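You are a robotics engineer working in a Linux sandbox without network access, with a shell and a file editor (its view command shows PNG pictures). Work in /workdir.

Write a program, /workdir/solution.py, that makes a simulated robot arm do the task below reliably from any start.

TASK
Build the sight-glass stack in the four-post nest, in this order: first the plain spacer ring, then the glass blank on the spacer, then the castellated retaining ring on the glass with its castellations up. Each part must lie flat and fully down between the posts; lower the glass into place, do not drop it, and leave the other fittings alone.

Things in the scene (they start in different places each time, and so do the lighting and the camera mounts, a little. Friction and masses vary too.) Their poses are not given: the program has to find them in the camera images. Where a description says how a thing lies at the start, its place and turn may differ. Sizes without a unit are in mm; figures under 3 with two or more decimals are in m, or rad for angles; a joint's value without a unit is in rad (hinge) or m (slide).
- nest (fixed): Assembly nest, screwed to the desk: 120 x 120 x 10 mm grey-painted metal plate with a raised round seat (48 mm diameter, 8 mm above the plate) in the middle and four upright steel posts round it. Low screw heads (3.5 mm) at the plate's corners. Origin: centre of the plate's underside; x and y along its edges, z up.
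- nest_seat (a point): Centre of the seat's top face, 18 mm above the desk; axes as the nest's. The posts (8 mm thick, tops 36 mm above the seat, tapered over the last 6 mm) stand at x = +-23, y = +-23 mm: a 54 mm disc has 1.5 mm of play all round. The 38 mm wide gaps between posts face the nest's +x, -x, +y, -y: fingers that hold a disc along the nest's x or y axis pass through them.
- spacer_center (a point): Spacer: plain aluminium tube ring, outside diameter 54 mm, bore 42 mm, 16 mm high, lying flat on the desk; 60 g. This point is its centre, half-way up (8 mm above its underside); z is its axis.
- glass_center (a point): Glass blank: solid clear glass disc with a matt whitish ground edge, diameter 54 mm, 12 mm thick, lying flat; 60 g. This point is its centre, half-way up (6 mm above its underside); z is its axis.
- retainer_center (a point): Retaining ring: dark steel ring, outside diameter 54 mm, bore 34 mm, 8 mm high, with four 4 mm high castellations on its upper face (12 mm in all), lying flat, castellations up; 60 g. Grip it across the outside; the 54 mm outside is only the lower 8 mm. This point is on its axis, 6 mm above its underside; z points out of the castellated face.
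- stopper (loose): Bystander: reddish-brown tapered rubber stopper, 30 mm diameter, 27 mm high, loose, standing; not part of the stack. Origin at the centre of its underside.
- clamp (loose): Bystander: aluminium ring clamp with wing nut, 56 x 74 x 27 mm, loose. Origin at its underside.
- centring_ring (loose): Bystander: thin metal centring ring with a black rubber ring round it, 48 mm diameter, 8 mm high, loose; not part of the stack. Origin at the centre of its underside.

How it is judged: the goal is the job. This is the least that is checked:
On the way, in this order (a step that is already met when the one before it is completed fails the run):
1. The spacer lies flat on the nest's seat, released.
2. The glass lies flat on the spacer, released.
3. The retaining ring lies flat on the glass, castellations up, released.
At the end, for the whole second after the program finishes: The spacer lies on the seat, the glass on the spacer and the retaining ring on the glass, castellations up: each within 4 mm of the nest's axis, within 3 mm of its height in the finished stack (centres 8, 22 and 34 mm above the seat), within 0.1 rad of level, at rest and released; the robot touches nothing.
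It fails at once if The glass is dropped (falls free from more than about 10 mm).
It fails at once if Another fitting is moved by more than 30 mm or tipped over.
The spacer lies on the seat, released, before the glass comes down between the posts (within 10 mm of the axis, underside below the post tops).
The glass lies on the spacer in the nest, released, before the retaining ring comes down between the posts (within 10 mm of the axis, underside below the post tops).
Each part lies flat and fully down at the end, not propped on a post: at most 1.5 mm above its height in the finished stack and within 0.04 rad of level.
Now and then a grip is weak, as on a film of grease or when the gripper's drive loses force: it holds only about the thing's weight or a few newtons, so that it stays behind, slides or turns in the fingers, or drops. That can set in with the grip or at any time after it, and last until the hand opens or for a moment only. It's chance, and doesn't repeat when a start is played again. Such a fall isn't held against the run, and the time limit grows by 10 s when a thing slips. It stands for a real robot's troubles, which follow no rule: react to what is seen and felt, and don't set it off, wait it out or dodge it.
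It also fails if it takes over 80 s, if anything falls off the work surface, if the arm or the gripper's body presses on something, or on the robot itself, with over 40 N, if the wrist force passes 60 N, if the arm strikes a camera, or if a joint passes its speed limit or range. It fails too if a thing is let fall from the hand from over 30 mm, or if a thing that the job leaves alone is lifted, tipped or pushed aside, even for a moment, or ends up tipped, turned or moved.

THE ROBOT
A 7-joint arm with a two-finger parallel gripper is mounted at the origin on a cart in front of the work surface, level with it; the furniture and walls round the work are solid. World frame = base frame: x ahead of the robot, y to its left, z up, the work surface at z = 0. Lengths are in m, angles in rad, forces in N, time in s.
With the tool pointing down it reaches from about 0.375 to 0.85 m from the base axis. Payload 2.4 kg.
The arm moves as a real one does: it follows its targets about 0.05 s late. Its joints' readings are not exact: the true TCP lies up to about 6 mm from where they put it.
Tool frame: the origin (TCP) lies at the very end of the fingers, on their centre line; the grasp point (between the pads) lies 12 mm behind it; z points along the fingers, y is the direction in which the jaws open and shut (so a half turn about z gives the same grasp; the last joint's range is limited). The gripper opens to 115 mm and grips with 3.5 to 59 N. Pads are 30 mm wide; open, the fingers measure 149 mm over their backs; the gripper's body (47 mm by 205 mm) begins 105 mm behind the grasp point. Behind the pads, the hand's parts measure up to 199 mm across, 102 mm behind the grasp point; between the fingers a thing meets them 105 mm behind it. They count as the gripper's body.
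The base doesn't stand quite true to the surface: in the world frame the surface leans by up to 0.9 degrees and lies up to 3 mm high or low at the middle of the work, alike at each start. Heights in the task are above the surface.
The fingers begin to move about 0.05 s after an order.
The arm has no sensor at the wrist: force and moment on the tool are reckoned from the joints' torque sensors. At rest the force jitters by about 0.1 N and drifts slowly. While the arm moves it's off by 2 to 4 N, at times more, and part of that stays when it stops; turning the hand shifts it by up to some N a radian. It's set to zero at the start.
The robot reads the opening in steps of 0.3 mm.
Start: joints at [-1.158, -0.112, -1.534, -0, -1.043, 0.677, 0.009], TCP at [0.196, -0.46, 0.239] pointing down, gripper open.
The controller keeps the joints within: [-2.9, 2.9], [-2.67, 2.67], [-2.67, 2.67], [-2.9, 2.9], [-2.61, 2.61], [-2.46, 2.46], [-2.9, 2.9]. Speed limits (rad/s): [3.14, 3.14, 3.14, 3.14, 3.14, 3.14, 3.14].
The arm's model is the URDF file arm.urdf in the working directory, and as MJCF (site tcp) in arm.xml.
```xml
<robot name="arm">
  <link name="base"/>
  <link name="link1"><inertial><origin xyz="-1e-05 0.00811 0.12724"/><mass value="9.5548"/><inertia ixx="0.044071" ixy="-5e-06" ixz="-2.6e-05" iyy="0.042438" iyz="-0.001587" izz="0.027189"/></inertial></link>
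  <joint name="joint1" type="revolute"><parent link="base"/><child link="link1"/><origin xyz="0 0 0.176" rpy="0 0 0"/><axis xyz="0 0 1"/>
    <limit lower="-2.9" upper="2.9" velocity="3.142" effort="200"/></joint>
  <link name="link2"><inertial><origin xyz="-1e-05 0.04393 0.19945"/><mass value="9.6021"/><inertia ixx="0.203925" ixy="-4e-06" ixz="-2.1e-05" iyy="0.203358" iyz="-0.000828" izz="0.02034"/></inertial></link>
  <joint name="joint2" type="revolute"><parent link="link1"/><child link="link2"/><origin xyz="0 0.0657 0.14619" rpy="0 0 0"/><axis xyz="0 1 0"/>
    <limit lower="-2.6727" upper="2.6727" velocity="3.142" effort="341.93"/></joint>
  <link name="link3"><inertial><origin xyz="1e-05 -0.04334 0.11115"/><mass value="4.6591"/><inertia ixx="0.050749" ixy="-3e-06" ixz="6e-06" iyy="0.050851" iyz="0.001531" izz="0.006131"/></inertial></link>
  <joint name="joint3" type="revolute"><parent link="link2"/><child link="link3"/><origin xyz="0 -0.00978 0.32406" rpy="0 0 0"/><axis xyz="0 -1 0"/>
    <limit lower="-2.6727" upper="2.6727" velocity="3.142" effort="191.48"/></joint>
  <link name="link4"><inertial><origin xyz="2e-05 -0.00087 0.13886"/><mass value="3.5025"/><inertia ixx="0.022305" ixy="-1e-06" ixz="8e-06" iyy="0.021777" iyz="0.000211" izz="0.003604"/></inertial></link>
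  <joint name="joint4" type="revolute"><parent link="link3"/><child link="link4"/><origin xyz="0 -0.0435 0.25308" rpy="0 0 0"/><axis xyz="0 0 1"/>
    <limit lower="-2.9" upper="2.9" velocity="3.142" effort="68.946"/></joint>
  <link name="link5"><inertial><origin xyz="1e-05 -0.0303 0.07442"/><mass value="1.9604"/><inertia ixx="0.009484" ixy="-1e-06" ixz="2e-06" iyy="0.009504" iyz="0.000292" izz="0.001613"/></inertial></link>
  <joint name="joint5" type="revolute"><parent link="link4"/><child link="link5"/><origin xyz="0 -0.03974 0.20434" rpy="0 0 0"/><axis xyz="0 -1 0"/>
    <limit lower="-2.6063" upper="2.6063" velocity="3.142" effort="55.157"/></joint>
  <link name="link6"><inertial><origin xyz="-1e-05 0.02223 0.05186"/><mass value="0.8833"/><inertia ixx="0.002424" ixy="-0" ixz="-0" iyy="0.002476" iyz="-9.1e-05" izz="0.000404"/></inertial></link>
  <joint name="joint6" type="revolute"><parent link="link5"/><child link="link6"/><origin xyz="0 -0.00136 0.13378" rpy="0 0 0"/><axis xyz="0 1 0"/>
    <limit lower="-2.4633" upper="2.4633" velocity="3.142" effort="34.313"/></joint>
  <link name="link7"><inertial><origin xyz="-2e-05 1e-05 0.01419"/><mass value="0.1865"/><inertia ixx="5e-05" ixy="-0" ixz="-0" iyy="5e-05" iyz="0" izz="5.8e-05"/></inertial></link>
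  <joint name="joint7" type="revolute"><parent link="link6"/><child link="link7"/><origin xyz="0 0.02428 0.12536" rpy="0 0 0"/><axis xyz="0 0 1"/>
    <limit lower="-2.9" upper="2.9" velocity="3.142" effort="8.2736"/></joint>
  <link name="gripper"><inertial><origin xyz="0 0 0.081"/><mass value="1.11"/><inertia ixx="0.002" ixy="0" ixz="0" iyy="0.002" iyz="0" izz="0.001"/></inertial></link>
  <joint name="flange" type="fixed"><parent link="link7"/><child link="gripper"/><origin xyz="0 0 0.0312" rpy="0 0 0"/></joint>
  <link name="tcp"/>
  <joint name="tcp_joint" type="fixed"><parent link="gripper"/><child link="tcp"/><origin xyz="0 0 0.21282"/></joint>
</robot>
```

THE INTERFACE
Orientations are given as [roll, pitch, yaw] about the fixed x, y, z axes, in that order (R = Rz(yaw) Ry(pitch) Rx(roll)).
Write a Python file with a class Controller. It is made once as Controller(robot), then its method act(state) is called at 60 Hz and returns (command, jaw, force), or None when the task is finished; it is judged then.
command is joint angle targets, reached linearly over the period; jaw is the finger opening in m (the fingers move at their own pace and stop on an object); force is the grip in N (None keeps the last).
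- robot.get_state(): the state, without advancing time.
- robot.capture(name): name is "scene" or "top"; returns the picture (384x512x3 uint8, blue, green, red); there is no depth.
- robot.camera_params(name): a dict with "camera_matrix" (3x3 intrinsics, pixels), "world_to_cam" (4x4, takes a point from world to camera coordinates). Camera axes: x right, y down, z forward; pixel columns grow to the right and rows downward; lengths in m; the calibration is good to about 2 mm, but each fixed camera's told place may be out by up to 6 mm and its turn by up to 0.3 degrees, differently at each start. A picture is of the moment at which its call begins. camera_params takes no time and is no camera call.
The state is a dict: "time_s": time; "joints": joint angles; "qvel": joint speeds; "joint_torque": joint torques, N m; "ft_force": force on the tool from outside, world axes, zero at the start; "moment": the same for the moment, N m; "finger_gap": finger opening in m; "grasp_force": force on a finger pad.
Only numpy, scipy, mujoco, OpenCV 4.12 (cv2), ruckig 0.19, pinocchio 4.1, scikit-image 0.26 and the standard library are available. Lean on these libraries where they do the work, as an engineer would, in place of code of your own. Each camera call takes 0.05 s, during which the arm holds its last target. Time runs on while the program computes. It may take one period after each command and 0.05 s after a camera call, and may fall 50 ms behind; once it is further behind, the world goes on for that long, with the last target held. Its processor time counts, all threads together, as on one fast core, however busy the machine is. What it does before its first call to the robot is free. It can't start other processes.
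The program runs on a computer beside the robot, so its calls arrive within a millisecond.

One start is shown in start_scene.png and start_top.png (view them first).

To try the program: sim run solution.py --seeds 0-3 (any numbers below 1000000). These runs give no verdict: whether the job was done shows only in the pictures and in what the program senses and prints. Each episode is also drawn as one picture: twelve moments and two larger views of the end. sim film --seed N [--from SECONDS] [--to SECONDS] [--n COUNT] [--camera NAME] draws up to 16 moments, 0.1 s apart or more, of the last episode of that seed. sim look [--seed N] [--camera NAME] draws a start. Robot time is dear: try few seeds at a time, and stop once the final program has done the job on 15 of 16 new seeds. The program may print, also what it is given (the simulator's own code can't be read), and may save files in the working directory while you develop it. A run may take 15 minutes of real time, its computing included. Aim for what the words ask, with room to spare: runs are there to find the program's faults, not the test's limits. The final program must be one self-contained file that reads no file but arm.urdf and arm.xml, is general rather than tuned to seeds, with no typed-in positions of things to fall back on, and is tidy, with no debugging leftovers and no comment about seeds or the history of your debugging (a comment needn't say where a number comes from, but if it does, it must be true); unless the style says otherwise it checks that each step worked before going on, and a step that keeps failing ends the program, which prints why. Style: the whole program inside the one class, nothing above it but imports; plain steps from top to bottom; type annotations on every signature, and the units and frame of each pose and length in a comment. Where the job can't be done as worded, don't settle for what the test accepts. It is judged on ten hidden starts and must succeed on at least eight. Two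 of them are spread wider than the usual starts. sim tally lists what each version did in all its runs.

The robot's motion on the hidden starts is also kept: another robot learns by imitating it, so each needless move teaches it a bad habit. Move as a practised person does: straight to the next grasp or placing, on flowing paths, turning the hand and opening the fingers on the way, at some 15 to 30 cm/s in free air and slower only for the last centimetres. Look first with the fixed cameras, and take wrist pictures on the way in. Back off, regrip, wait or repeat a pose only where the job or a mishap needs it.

View /workdir/start_scene.png

View /workdir/start_top.png

```bash
cd /workdir; ls -la; cat arm.xml; sim --help; nproc; python -c "import sys;print(sys.version)"
```

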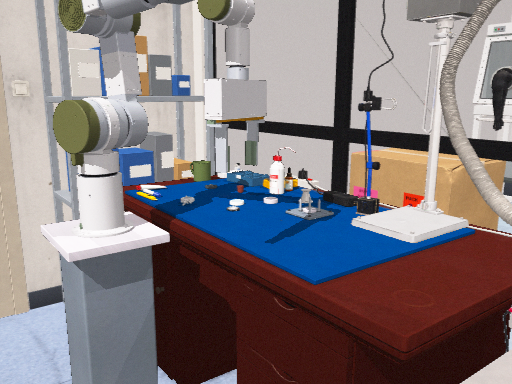

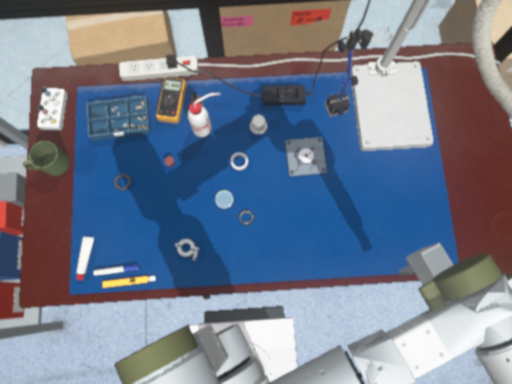

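```text
total 560
drwxr-xr-x  3 agent agent   4096 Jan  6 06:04 .
drwxr-xr-x 23 root  root    4096 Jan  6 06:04 ..
-rw-r--r--  1 agent agent   3492 Jan  1  1970 arm.urdf
-rw-r--r--  1 agent agent   2429 Jan  1  1970 arm.xml
drwxr-xr-x  2 agent agent   4096 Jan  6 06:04 pics
-rw-r--r--  1 agent agent 328727 Jan  1  1970 start_scene.png
-rw-r--r--  1 agent agent 219501 Jan  1  1970 start_top.png
<mujoco model="arm">
  <compiler angle="radian" eulerseq="XYZ"/>
  <worldbody>
    <body name="link1" pos="0 0 0.176" euler="0 0 0">
      <joint name="joint1" axis="0 0 1" range="-2.9 2.9" armature="3.41"/>
      <inertial pos="-1e-05 0.00811 0.12724" mass="9.5548" fullinertia="0.044071 0.042438 0.027189 -5e-06 -2.6e-05 -0.001587"/>
      <body name="link2" pos="0 0.0657 0.14619" euler="0 0 0">
        <joint name="joint2" axis="0 1 0" range="-2.6727 2.6727" armature="8.64"/>
        <inertial pos="-1e-05 0.04393 0.19945" mass="9.6021" fullinertia="0.203925 0.203358 0.02034 -4e-06 -2.1e-05 -0.000828"/>
        <body name="link3" pos="0 -0.00978 0.32406" euler="0 0 0">
          <joint name="joint3" axis="0 -1 0" range="-2.6727 2.6727" armature="3.05"/>
          <inertial pos="1e-05 -0.04334 0.11115" mass="4.6591" fullinertia="0.050749 0.050851 0.006131 -3e-06 6e-06 0.001531"/>
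          <body name="link4" pos="0 -0.0435 0.25308" euler="0 0 0">
            <joint name="joint4" axis="0 0 1" range="-2.9 2.9" armature="0.569"/>
            <inertial pos="2e-05 -0.00087 0.13886" mass="3.5025" fullinertia="0.022305 0.021777 0.003604 -1e-06 8e-06 0.000211"/>
            <body name="link5" pos="0 -0.03974 0.20434" euler="0 0 0">
              <joint name="joint5" axis="0 -1 0" range="-2.6063 2.6063" armature="0.381"/>
              <inertial pos="1e-05 -0.0303 0.07442" mass="1.9604" fullinertia="0.009484 0.009504 0.001613 -1e-06 2e-06 0.000292"/>
              <body name="link6" pos="0 -0.00136 0.13378" euler="0 0 0">
                <joint name="joint6" axis="0 1 0" range="-2.4633 2.4633" armature="0.202"/>
                <inertial pos="-1e-05 0.02223 0.05186" mass="0.8833" fullinertia="0.002424 0.002476 0.000404 -0 -0 -9.1e-05"/>
                <body name="link7" pos="0 0.02428 0.12536" euler="0 0 0">
                  <joint name="joint7" axis="0 0 1" range="-2.9 2.9" armature="0.0206"/>
                  <inertial pos="-2e-05 1e-05 0.01419" mass="0.1865" fullinertia="5e-05 5e-05 5.8e-05 -0 -0 0"/>
                  <body name="gripper" pos="0 0 0.0312" euler="0 0 0">
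                    <inertial pos="0 0 0.081" mass="1.11" diaginertia="0.002 0.002 0.001"/>
                    <site name="tcp" pos="0 0 0.21282"/>
                  </body>
                </body>
              </body>
            </body>
          </body>
        </body>
      </body>
    </body>
  </worldbody>
</mujoco>usage: sim [-h] {run,look,film,tally} ...

positional arguments:
  {run,look,film,tally}

options:
  -h, --help            show this help message and exit
4
3.13.15 (main, Aug  5 2026, 12:25:43) [GCC 15.3.0]
```

```bash
cd /workdir; for c in run look film tally; do sim $c --help; done; ls pics; for s in 0 1 2 3; do sim look --seed $s --camera top; done; ls pics
```

```text
usage: sim run [-h] [--seeds SEEDS] [--film] program

positional arguments:
  program

options:
  -h, --help     show this help message and exit
  --seeds SEEDS
  --film
usage: sim look [-h] [--seed SEED] [--camera CAMERA]

options:
  -h, --help       show this help message and exit
  --seed SEED
  --camera CAMERA
usage: sim film [-h] [--seed SEED] [--from START] [--to STOP] [--n N]
                [--camera CAMERA]

options:
  -h, --help       show this help message and exit
  --seed SEED
  --from START
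  --to STOP
  --n N
  --camera CAMERA
usage: sim tally [-h] [program]

positional arguments:
  program

options:
  -h, --help  show this help message and exit
picture: /workdir/pics/look_1.png
picture: /workdir/pics/look_2.png
picture: /workdir/pics/look_3.png
picture: /workdir/pics/look_4.png
look_1.png
look_2.png
look_3.png
look_4.png
```

```bash
cd /workdir; python -c "
import cv2,numpy as np
im=[cv2.imread(f'pics/look_{i}.png') for i in range(1,5)]
print(im[0].shape)
cv2.imwrite('m.png',np.vstack([np.hstack(im[:2]),np.hstack(im[2:])]))
a=cv2.imread('start_top.png')[90:290,90:350]
cv2.imwrite('z.png',cv2.resize(a,None,fx=5,fy=5,interpolation=cv2.INTER_CUBIC))
a=cv2.imread('start_scene.png')[160:250,160:360]
cv2.imwrite('z2.png',cv2.resize(a,None,fx=6,fy=6,interpolation=cv2.INTER_CUBIC))
"
```

View /workdir/m.png

View /workdir/z.png

View /workdir/z2.png

```text
(384, 512, 3)
```

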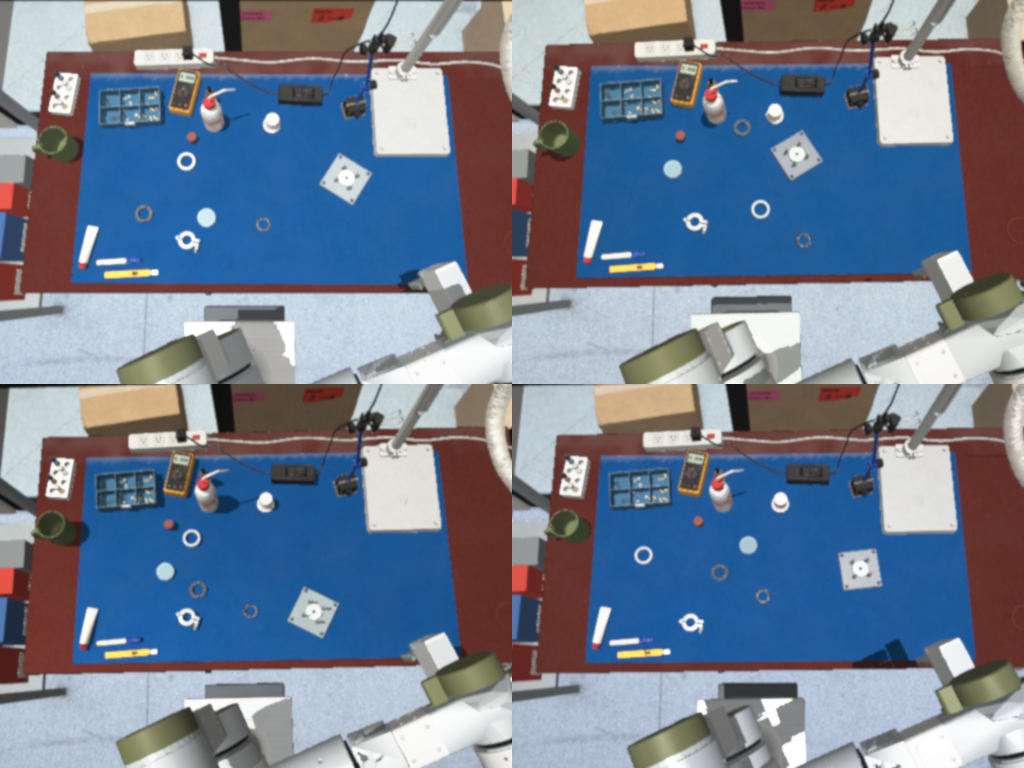

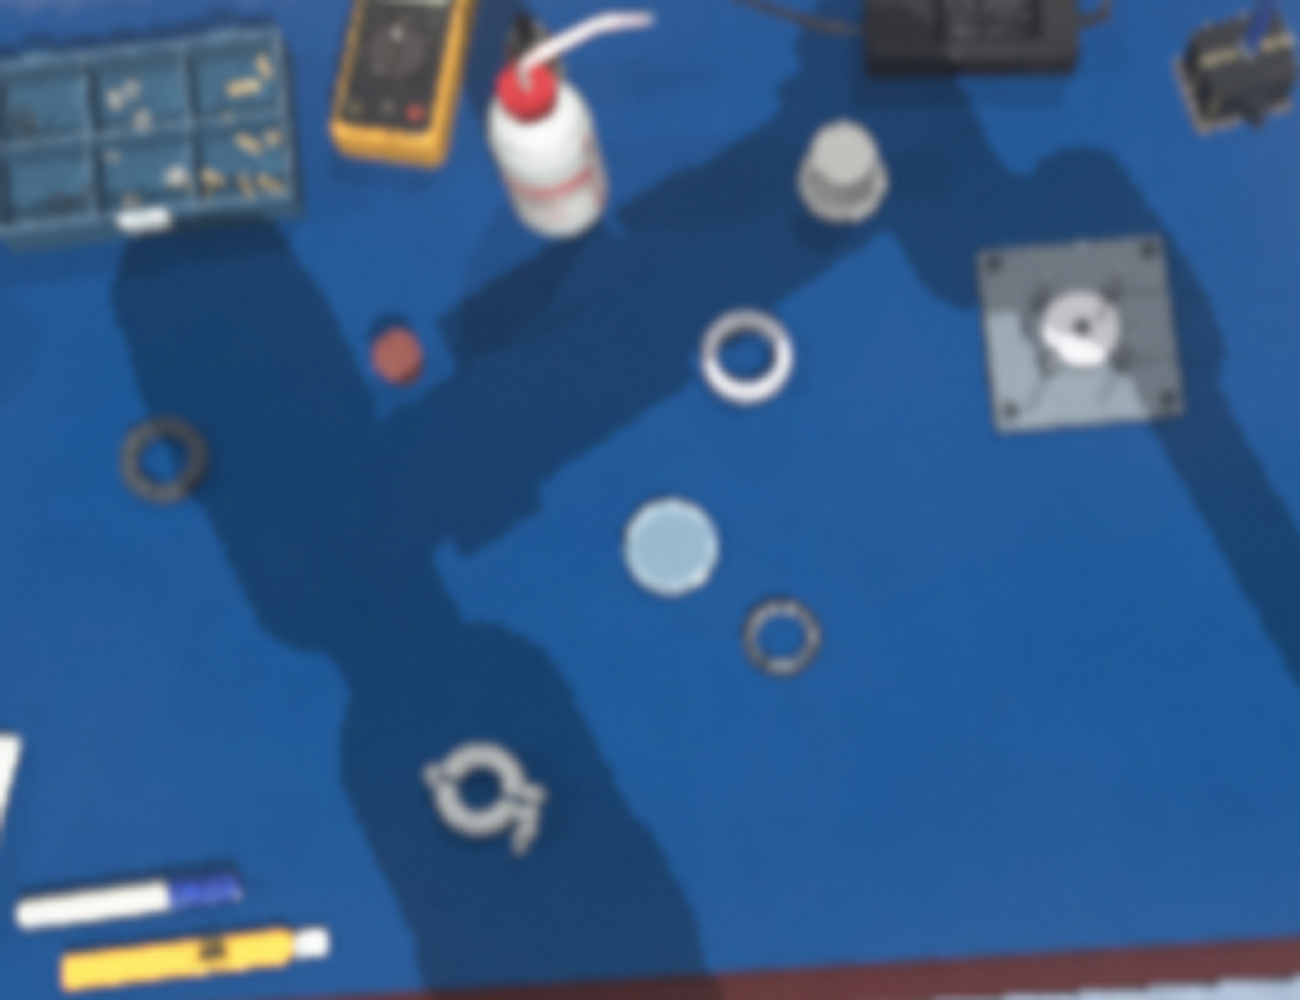

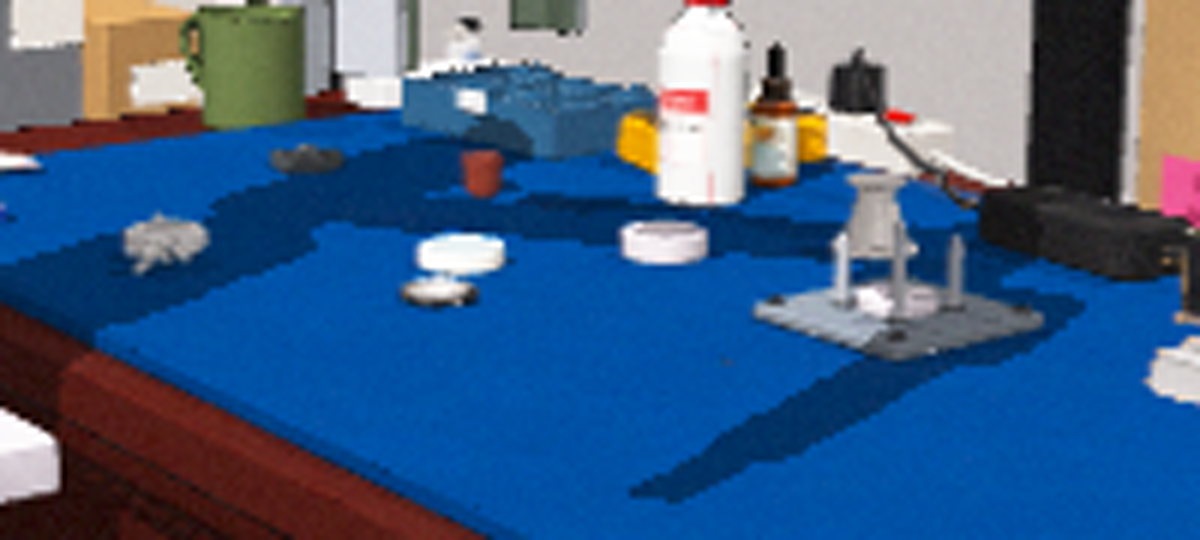

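```bash
cd /workdir; mkdir -p data dev; cat > dev/grab.py <<'E'
import numpy as np, pickle, glob, time
class Controller:
    def __init__(self, robot):
        self.r=robot
    def act(self, s):
        d={'state':s}
        for n in ('top','scene'):
            d[n]=self.r.capture(n); d[n+'2']=self.r.capture(n); d[n+'_p']=self.r.camera_params(n)
        pickle.dump(d,open(f'/workdir/data/s_{time.time():.3f}.pkl','wb'))
        np.set_printoptions(precision=4,suppress=True)
        for n in ('top','scene'):
            T=np.linalg.inv(np.array(d[n+'_p']['world_to_cam'])); print(n,np.array(d[n+'_p']['camera_matrix']).ravel(),T[:3,3],T[:3,2])
        print(s)
        return None
E
time sim run dev/grab.py --seeds 0-3; ls data pics
```

```text
seed 0: ran (1.5 s)
  peaks (forces smoothed over 0.04 s; joint_speed as a share of its limit): {'wrist_N': 0.13, 'joint_speed': 0.0}
  printed:
    top [437.5134   0.     254.4089   0.     437.5134 192.0007   0.       0.
       1.    ] [ 0.2602 -0.0318  1.3331] [ 0.2062 -0.0102 -0.9785]
    scene [461.3716   0.     249.3279   0.     461.3716 195.513    0.       0.
       1.    ] [-0.4428 -1.3874  0.4259] [ 0.572   0.7883 -0.2265]
    {'time_s': 0.0, 'joints': array([-1.1584, -0.1063, -1.5337,  0.0014, -1.0457,  0.6769,  0.0088]), 'qvel': array([-0.0041, -0.0006, -0.0013, -0.0008,  0.0012,  0.0028,  0.0005]), 'joint_torque': array([  0.3756, -34.4924,  48.5048,  -1.6734,   2.8499,   0.0576,
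             0.0206]), 'ft_force': array([0., 0., 0.]), 'moment': array([-0.0018, -0.0012, -0.0027]), 'grasp_force': 0.0, 'finger_gap': 0.115354}
seed 1: ran (1.5 s)
  peaks (forces smoothed over 0.04 s; joint_speed as a share of its limit): {'wrist_N': 0.13, 'joint_speed': 0.0}
  printed:
    top [437.5134   0.     254.4089   0.     437.5134 192.0007   0.       0.
       1.    ] [ 0.2599 -0.0426  1.3287] [ 0.1821 -0.015  -0.9832]
    scene [461.3716   0.     249.3279   0.     461.3716 195.513    0.       0.
       1.    ] [-0.4266 -1.369   0.4283] [ 0.5755  0.785  -0.2293]
    {'time_s': 0.0, 'joints': array([-1.1583, -0.1063, -1.5337,  0.0014, -1.0457,  0.6769,  0.0088]), 'qvel': array([-0.0037,  0.0004,  0.0039,  0.0016,  0.0016,  0.0007,  0.0012]), 'joint_torque': array([  0.3786, -34.47  ,  48.5155,  -1.6468,   2.8698,   0.0662,
             0.0203]), 'ft_force': array([0., 0., 0.]), 'moment': array([ 0.0027, -0.0061,  0.0018]), 'grasp_force': 0.0, 'finger_gap': 0.115354}
seed 2: ran (1.5 s)
  peaks (forces smoothed over 0.04 s; joint_speed as a share of its limit): {'wrist_N': 0.13, 'joint_speed': 0.0}
  printed:
    top [437.5134   0.     254.4089   0.     437.5134 192.0007   0.       0.
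       1.    ] [ 0.2464 -0.0499  1.3577] [ 0.201  -0.0056 -0.9796]
    scene [461.3716   0.     249.3279   0.     461.3716 195.513    0.       0.
       1.    ] [-0.4474 -1.3876  0.4346] [ 0.5737  0.7854 -0.2325]
    {'time_s': 0.0, 'joints': array([-1.1583, -0.1063, -1.5337,  0.0014, -1.0457,  0.6769,  0.0088]), 'qvel': array([ 0.0002,  0.0014,  0.0026, -0.0027,  0.0012, -0.0006,  0.0004]), 'joint_torque': array([  0.3752, -34.4905,  48.4821,  -1.6736,   2.856 ,   0.0591,
            -0.0035]), 'ft_force': array([0., 0., 0.]), 'moment': array([ 0.0007,  0.0035, -0.0019]), 'grasp_force': 0.0, 'finger_gap': 0.115354}
seed 3: ran (1.5 s)
  peaks (forces smoothed over 0.04 s; joint_speed as a share of its limit): {'wrist_N': 0.13, 'joint_speed': 0.0}
  printed:
    top [437.5134   0.     254.4089   0.     437.5134 192.0007   0.       0.
       1.    ] [ 0.2616 -0.0503  1.3525] [ 0.189  -0.0055 -0.982 ]
    scene [461.3716   0.     249.3279   0.     461.3716 195.513    0.       0.
       1.    ] [-0.4379 -1.3759  0.4387] [ 0.5655  0.7919 -0.2302]
    {'time_s': 0.0, 'joints': array([-1.1583, -0.1063, -1.5337,  0.0014, -1.0457,  0.6769,  0.0088]), 'qvel': array([-0.0012,  0.002 ,  0.0005, -0.0021, -0.0001, -0.003 ,  0.    ]), 'joint_torque': array([  0.3979, -34.481 ,  48.4938,  -1.694 ,   2.8554,   0.0721,
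             0.0249]), 'ft_force': array([0., 0., 0.]), 'moment': array([-0.0018, -0.0025, -0.0038]), 'grasp_force': 0.0, 'finger_gap': 0.115354}
4 run
data:
s_1799215543.366.pkl
s_1799215543.775.pkl
s_1799215543.875.pkl
s_1799215544.004.pkl

pics:
look_1.png
look_2.png
look_3.png
look_4.png

real	0m4.458s
user	0m0.022s
sys	0m0.007s
```

```bash
cd /workdir; mkdir -p looks; time (for s in $(seq 100 159); do for c in top scene; do p=$(sim look --seed $s --camera $c | awk '{print $2}'); mv $p looks/${c}_$s.png; done; done); python -c "
import cv2,numpy as np
im=[cv2.imread(f'looks/top_{i}.png')[70:300,60:400] for i in range(100,120)]
cv2.imwrite('m.png',np.vstack([np.hstack(im[i*4:i*4+4]) for i in range(5)]))
im=[cv2.resize(cv2.imread(f'looks/scene_{i}.png')[160:260,150:380],None,fx=2,fy=2,interpolation=0) for i in range(100,115)]
cv2.imwrite('m2.png',np.vstack([np.hstack(im[i*3:i*3+3]) for i in range(5)]))
"
```

View /workdir/m.png

View /workdir/m2.png

```text

real	2m43.302s
user	0m3.245s
sys	0m0.841s
```

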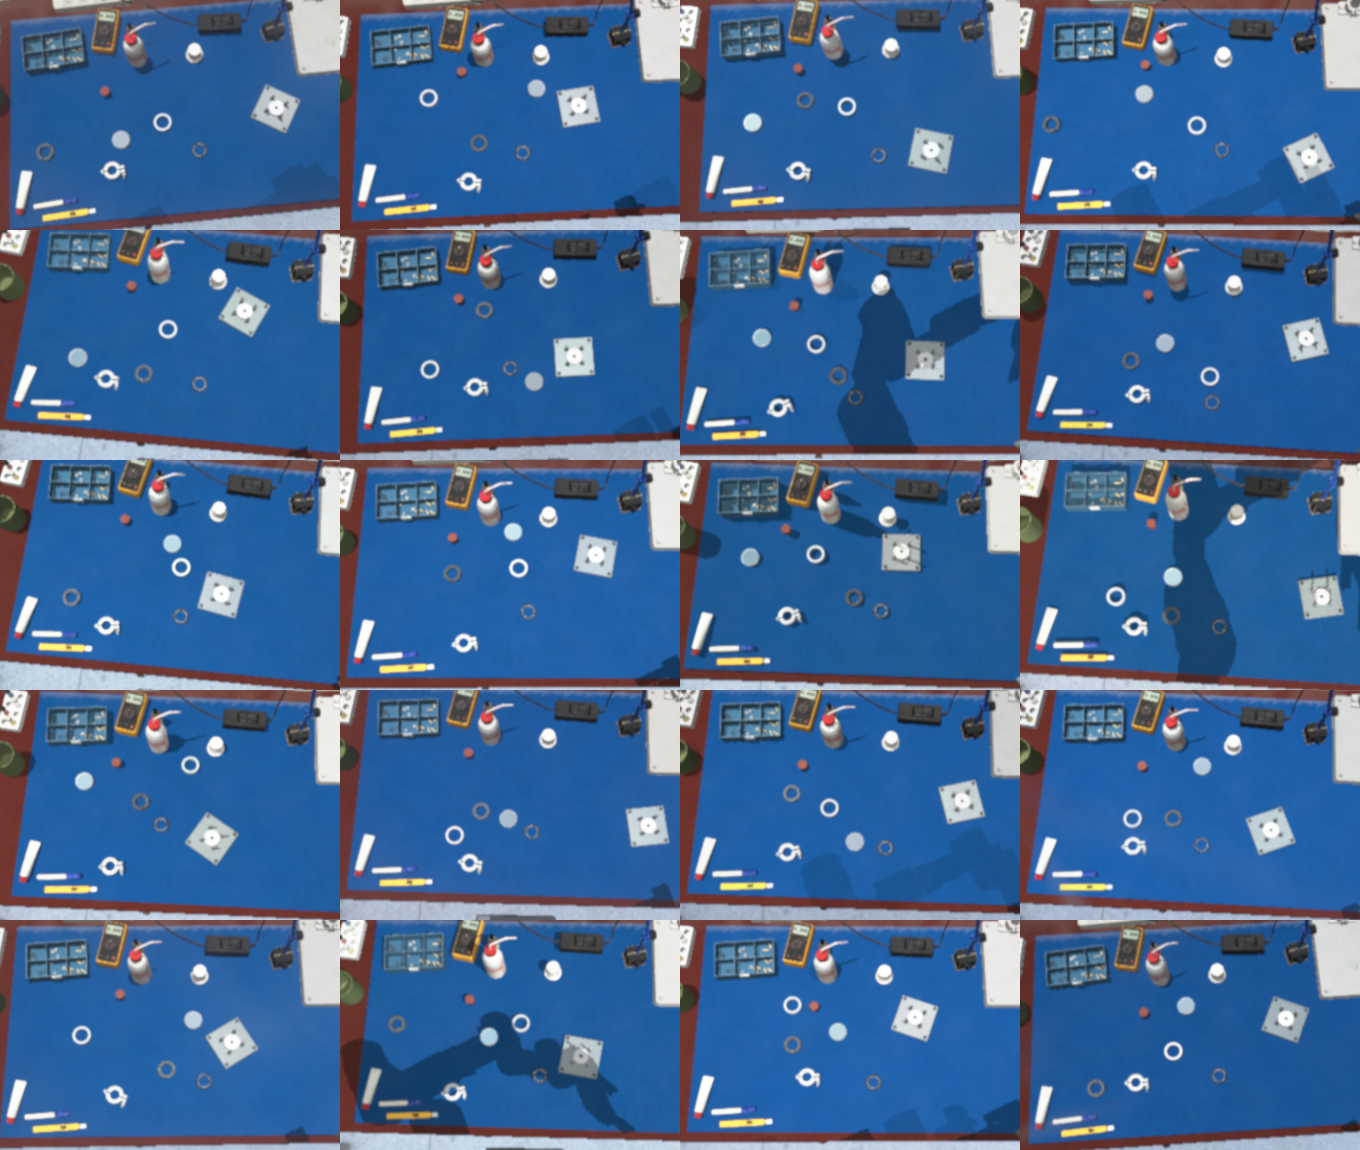

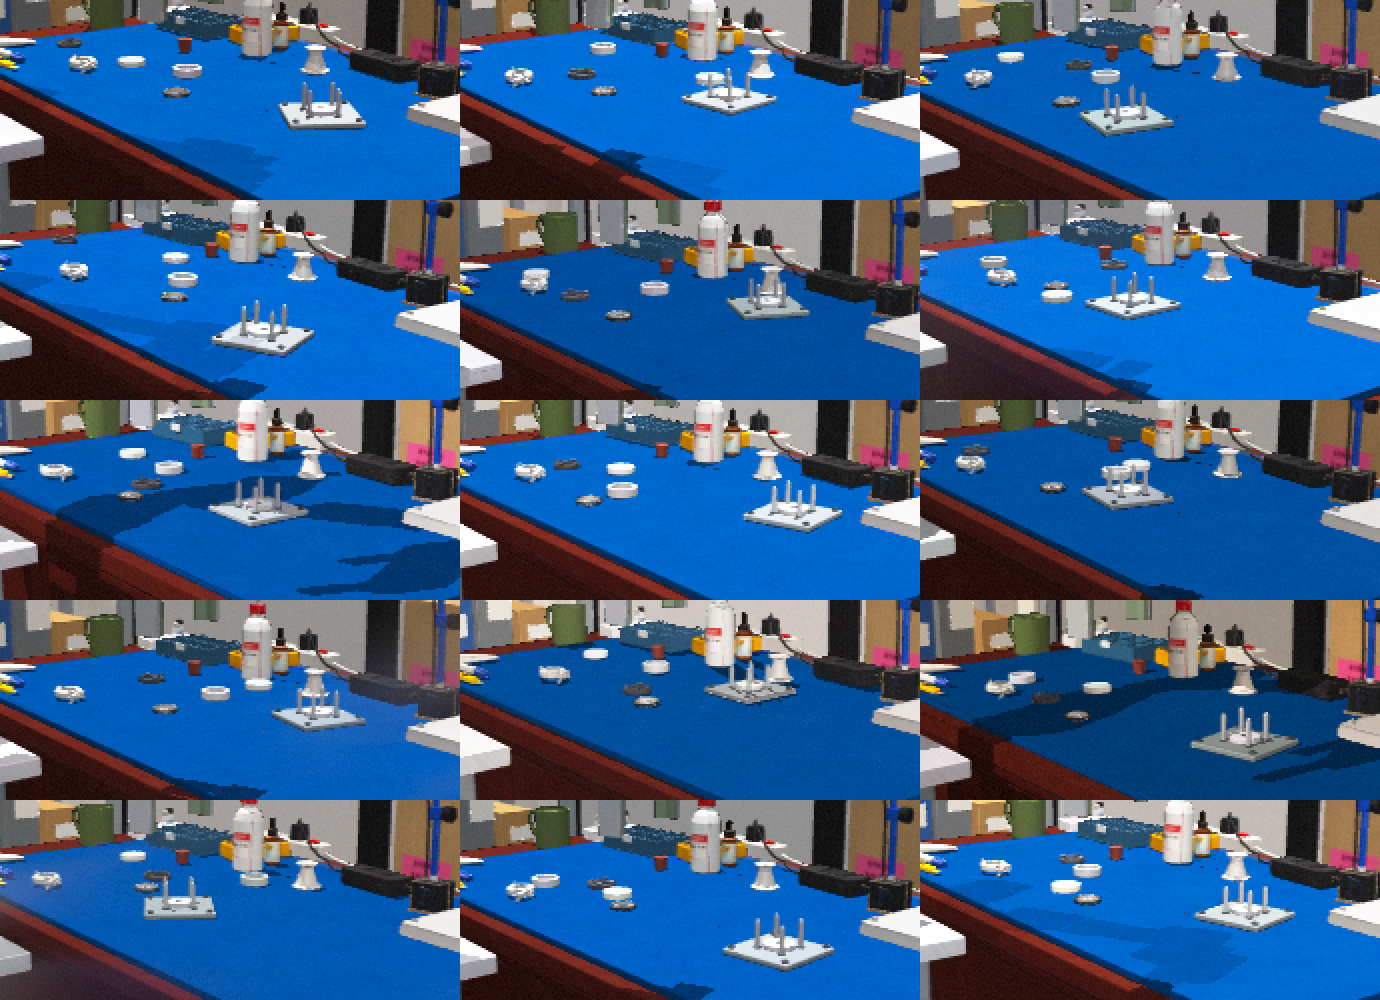

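```bash
cd /workdir; python -c "
import cv2,numpy as np,pickle,glob
d=pickle.load(open(sorted(glob.glob('data/s_*'))[0],'rb'))
print((d['top'].astype(float)-d['top2']).std((0,1)),(d['scene'].astype(float)-d['scene2']).std((0,1)))
for i in range(4):
  l=cv2.imread(f'pics/look_{i+1}.png'); print(np.abs(l.astype(float)-d['top']).mean())
a=cv2.imread('start_top.png')
print(a[199,210:240]); print(a[182,110:135].T)
rows=[]
for f in ['start_top.png','looks/top_100.png','looks/top_111.png','looks/top_117.png']:
  a=cv2.imread(f)[80:290,70:400].astype(np.float32)
  b,g,r=cv2.split(a)
  f1=(b-r)/(b+r+1)
  f2=(b-g)/(b+g+1)
  rows.append(np.hstack([r*2,f1*255,f2*500]))
cv2.imwrite('m.png',cv2.resize(np.vstack(rows),None,fx=1.5,fy=1.5))
"
```

View /workdir/m.png

```text
[0.61205146 0.62817983 0.67969874] [3.2272467  3.06523243 2.69795012]
30.726255628797745
24.864625718858505
0.0
19.086100260416668
[[153  89  32]
 [153  88  31]
 [153  89  33]
 [152  93  43]
 [155 111  75]
 [174 148 120]
 [198 180 151]
 [207 188 156]
 [206 186 153]
 [207 186 153]
 [207 186 153]
 [206 186 153]
 [207 186 154]
 [207 186 154]
 [206 186 153]
 [207 186 154]
 [207 186 154]
 [207 186 154]
 [207 186 154]
 [207 186 154]
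 [209 189 157]
 [216 197 168]
 [211 190 163]
 [178 143 114]
 [153  98  55]
 [149  89  36]
 [150  89  35]
 [153  90  35]
 [154  91  35]
 [154  91  35]]
[[151 152 150 138 119 107 102 105 124 139 146 150 152 146 132 116 107  97
   86  79  77  83  95 102 107]
 [ 88  89  89  89  92  96  92  80  77  80  85  87  89  86  77  69  66  67
   70  69  64  59  58  60  63]
 [ 30  31  35  48  71  85  83  64  41  30  30  29  30  29  26  25  31  46
   59  62  55  40  27  22  22]]
[ WARN:0@0.099] global loadsave.cpp:1063 imwrite_ Unsupported depth image for selected encoder is fallbacked to CV_8U.
```

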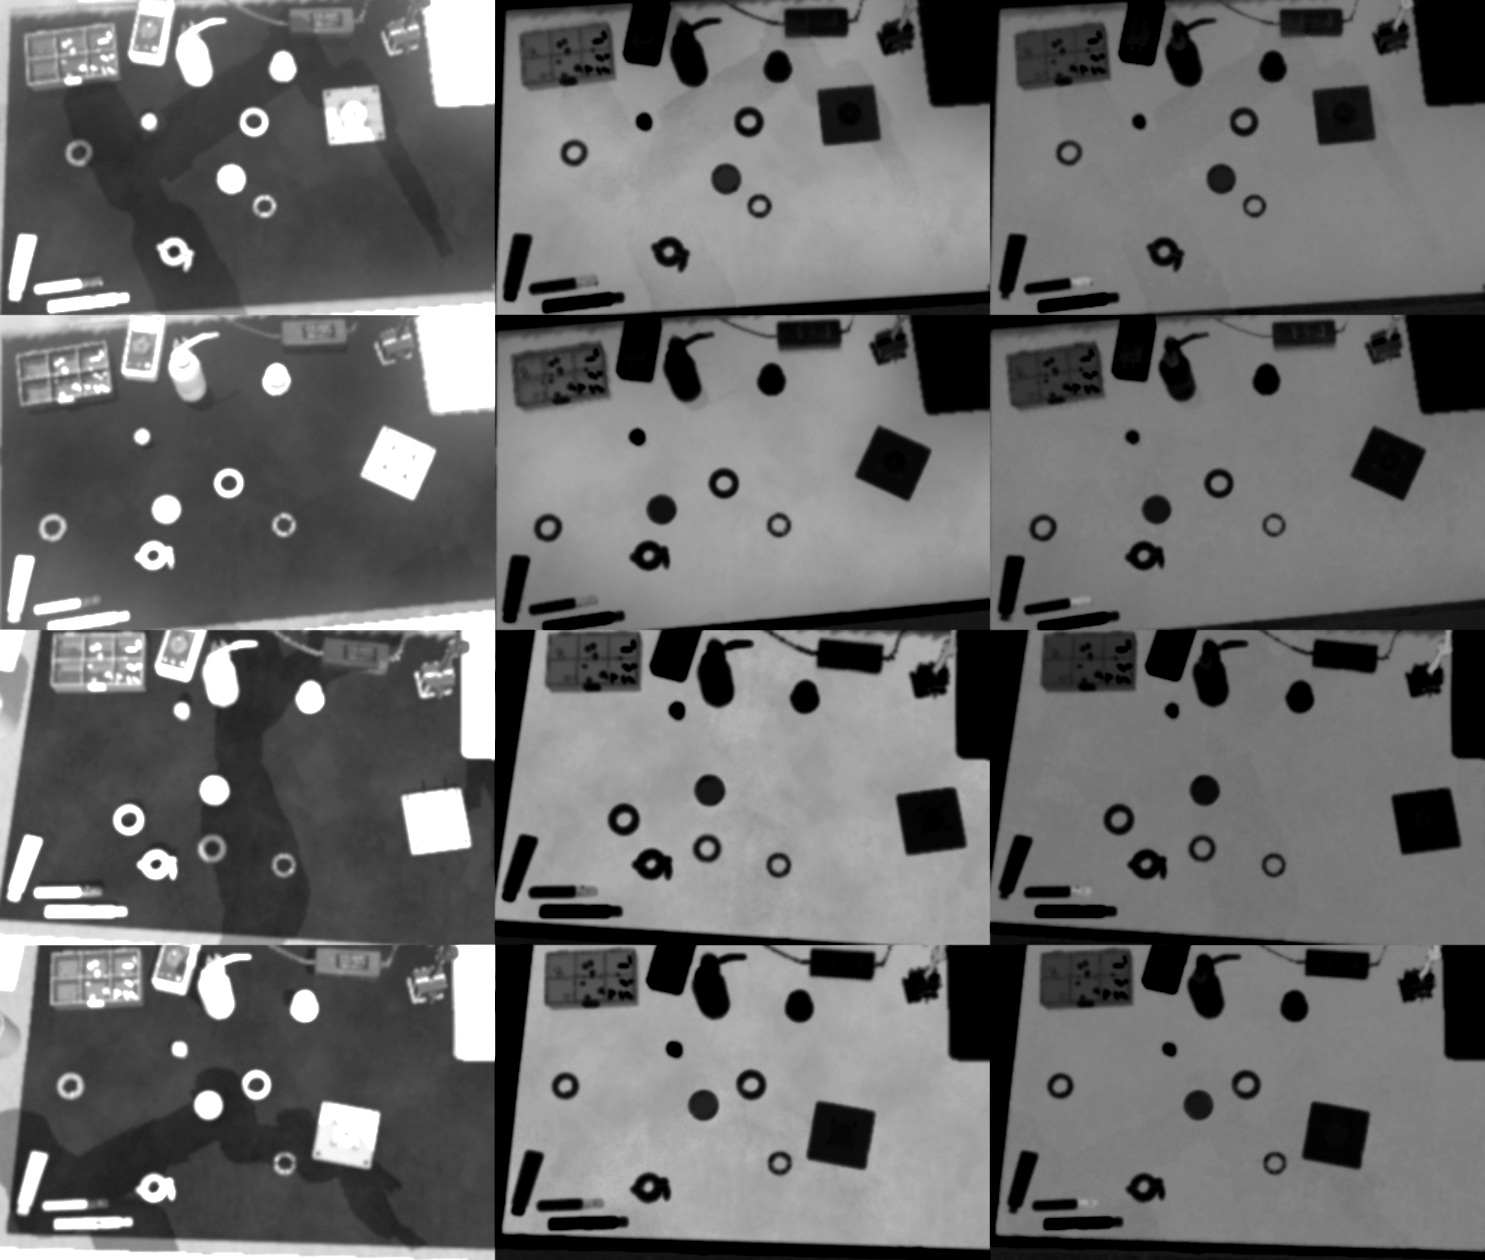

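```bash
cd /workdir; cat > dev/base.py <<'E'
import numpy as np, pickle, time, mujoco, cv2
from scipy.spatial.transform import Rotation as Rot
class Base:
    def __init__(self, robot):
        self.r=robot
        self.m=mujoco.MjModel.from_xml_path('/workdir/arm.xml'); self.d=mujoco.MjData(self.m)
        self.g=None; self.log=[]; self.pics=[]; self.jaw=0.115; self.force=20; self.tag=''
    def fk(self,q):
        self.d.qpos[:]=q; mujoco.mj_kinematics(self.m,self.d); mujoco.mj_comPos(self.m,self.d)
        return self.d.site_xpos[0].copy(), self.d.site_xmat[0].reshape(3,3).copy()
    def ik(self,p,yaw,q):
        Rt=Rot.from_euler('xyz',[np.pi,0,yaw]).as_matrix(); q=q.copy(); J=np.zeros((6,7))
        for i in range(3):
            x,R=self.fk(q); mujoco.mj_jacSite(self.m,self.d,J[:3],J[3:],0)
            e=np.r_[p-x,Rot.from_matrix(Rt@R.T).as_rotvec()]
            q+=J.T@np.linalg.solve(J@J.T+1e-6*np.eye(6),e)
        return q
    def act(self,s):
        self.s=s
        if self.g is None:
            self.q=np.array(s['joints']); self.p,R=self.fk(self.q); self.yaw=np.arctan2(R[1,0],R[0,0]); self.g=self.run()
            print(self.p,self.yaw,R)
        try: next(self.g)
        except StopIteration:
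            pickle.dump(dict(log=self.log,pics=self.pics,cam={n:self.r.camera_params(n) for n in('top','scene')}),open(f'/workdir/data/{self.name}_{time.time():.3f}.pkl','wb')); return None
        self.q=self.ik(self.p,self.yaw,self.q)
        self.log.append(dict(s,qc=self.q.copy(),pc=self.p.copy(),pm=self.fk(s['joints'])[0],tag=self.tag))
        return self.q,self.jaw,self.force
    def snap(self):
        self.pics.append(dict(s=self.s,top=self.r.capture('top'),scene=self.r.capture('scene'),tag=self.tag))
    def move(self,p,yaw,T):
        p0,y0=self.p.copy(),self.yaw; n=int(T*60)
        for i in range(1,n+1):
            u=i/n; u=u**3*(10-15*u+6*u*u); self.p=p0+u*(np.array(p)-p0); self.yaw=y0+u*(yaw-y0); yield
    def lin(self,p,v):
        p0=self.p.copy(); n=int(np.linalg.norm(p-p0)/v*60)
        for i in range(1,n+1):
            self.p=p0+i/n*(np.array(p)-p0); yield
    def wait(self,T):
        for i in range(int(T*60)): yield
    def px(self,u,v,z):
        c=self.r.camera_params('top'); T=np.linalg.inv(c['world_to_cam']); d=T[:3,:3]@np.linalg.solve(c['camera_matrix'],[u,v,1]); return T[:3,3]+d*(z-T[2,3])/d[2]
E
cat dev/base.py > dev/e1.py; cat >> dev/e1.py <<'E'
class Controller(Base):
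    name='e1'
    def run(self):
        self.snap()
        sp=self.px(186.5,161,0.016); ne=self.px(346.5,177,0.018); print(sp,ne)
        y0=self.yaw
        yield from self.move([0.45,-0.2,0.15],y0,1.8); yield from self.wait(.2); self.snap()
        yy=y0+1.6
        yield from self.move([sp[0],sp[1],0.1],yy,2); yield from self.wait(.2); self.snap()
        yield from self.move([sp[0],sp[1],0.03],yy,.7); yield from self.wait(.2); self.snap()
        yield from self.move([sp[0],sp[1],0.03],yy-.8,.7); yield from self.wait(.2); self.snap()
        yield from self.move([sp[0],sp[1],0.12],yy-.8,.7)
        yield from self.move([ne[0],ne[1],0.12],yy,2); yield from self.wait(.2); self.snap()
        yield from self.lin(np.array([ne[0],ne[1],0.07]),0.04); yield from self.wait(.5); self.snap()
        yield from self.move([ne[0],ne[1],0.07],yy-.8,.7); yield from self.wait(.2); self.snap()
        yield from self.move([ne[0],ne[1],0.07],yy-1.6,.7); yield from self.wait(.2); self.snap()
        for dp in ([.005,0,0],[-.005,0,0],[0,.005,0],[0,-.005,0],[0,0,.005],[0,0,-.005]):
            yield from self.lin(self.p+dp,0.015); yield from self.wait(.2)
E
sim run dev/e1.py --seeds 0; python -c "
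import cv2,numpy as np,pickle,glob
d=pickle.load(open(sorted(glob.glob('data/e1_*'))[-1],'rb'))
im=[p['top'] for p in d['pics']]+[d['pics'][0]['top']]
cv2.imwrite('m.png',np.vstack([np.hstack(im[i*3:i*3+3]) for i in range(3)]))
im=[cv2.resize(p['scene'][70:260,150:400],None,fx=2,fy=2,interpolation=0) for p in d['pics']+d['pics'][:1]]
cv2.imwrite('m2.png',np.vstack([np.hstack(im[i*3:i*3+3]) for i in range(3)]))
"; python -c "import matplotlib"
```

View /workdir/m.png

View /workdir/m2.png

```text
seed 0: ran (17.83 s)
  peaks (forces smoothed over 0.04 s; joint_speed as a share of its limit): {'wrist_N': 2.43, 'joint_speed': 0.67}
  printed:
    [ 0.19626634 -0.45789441  0.2354092 ] 1.974622404229821 [[-0.39292568  0.9195678  -0.00211431]
     [ 0.91953189  0.39292926  0.00822772]
     [ 0.00839672  0.00128871 -0.99996392]]
    [0.63692624 0.16572374 0.016     ] [ 0.58416021 -0.33137342  0.018     ]
seed 0 drawn, picture: /workdir/pics/film_5_0.png
1 run
Traceback (most recent call last):
  File "<string>", line 1, in <module>
    import matplotlib
ModuleNotFoundError: No module named 'matplotlib'
```

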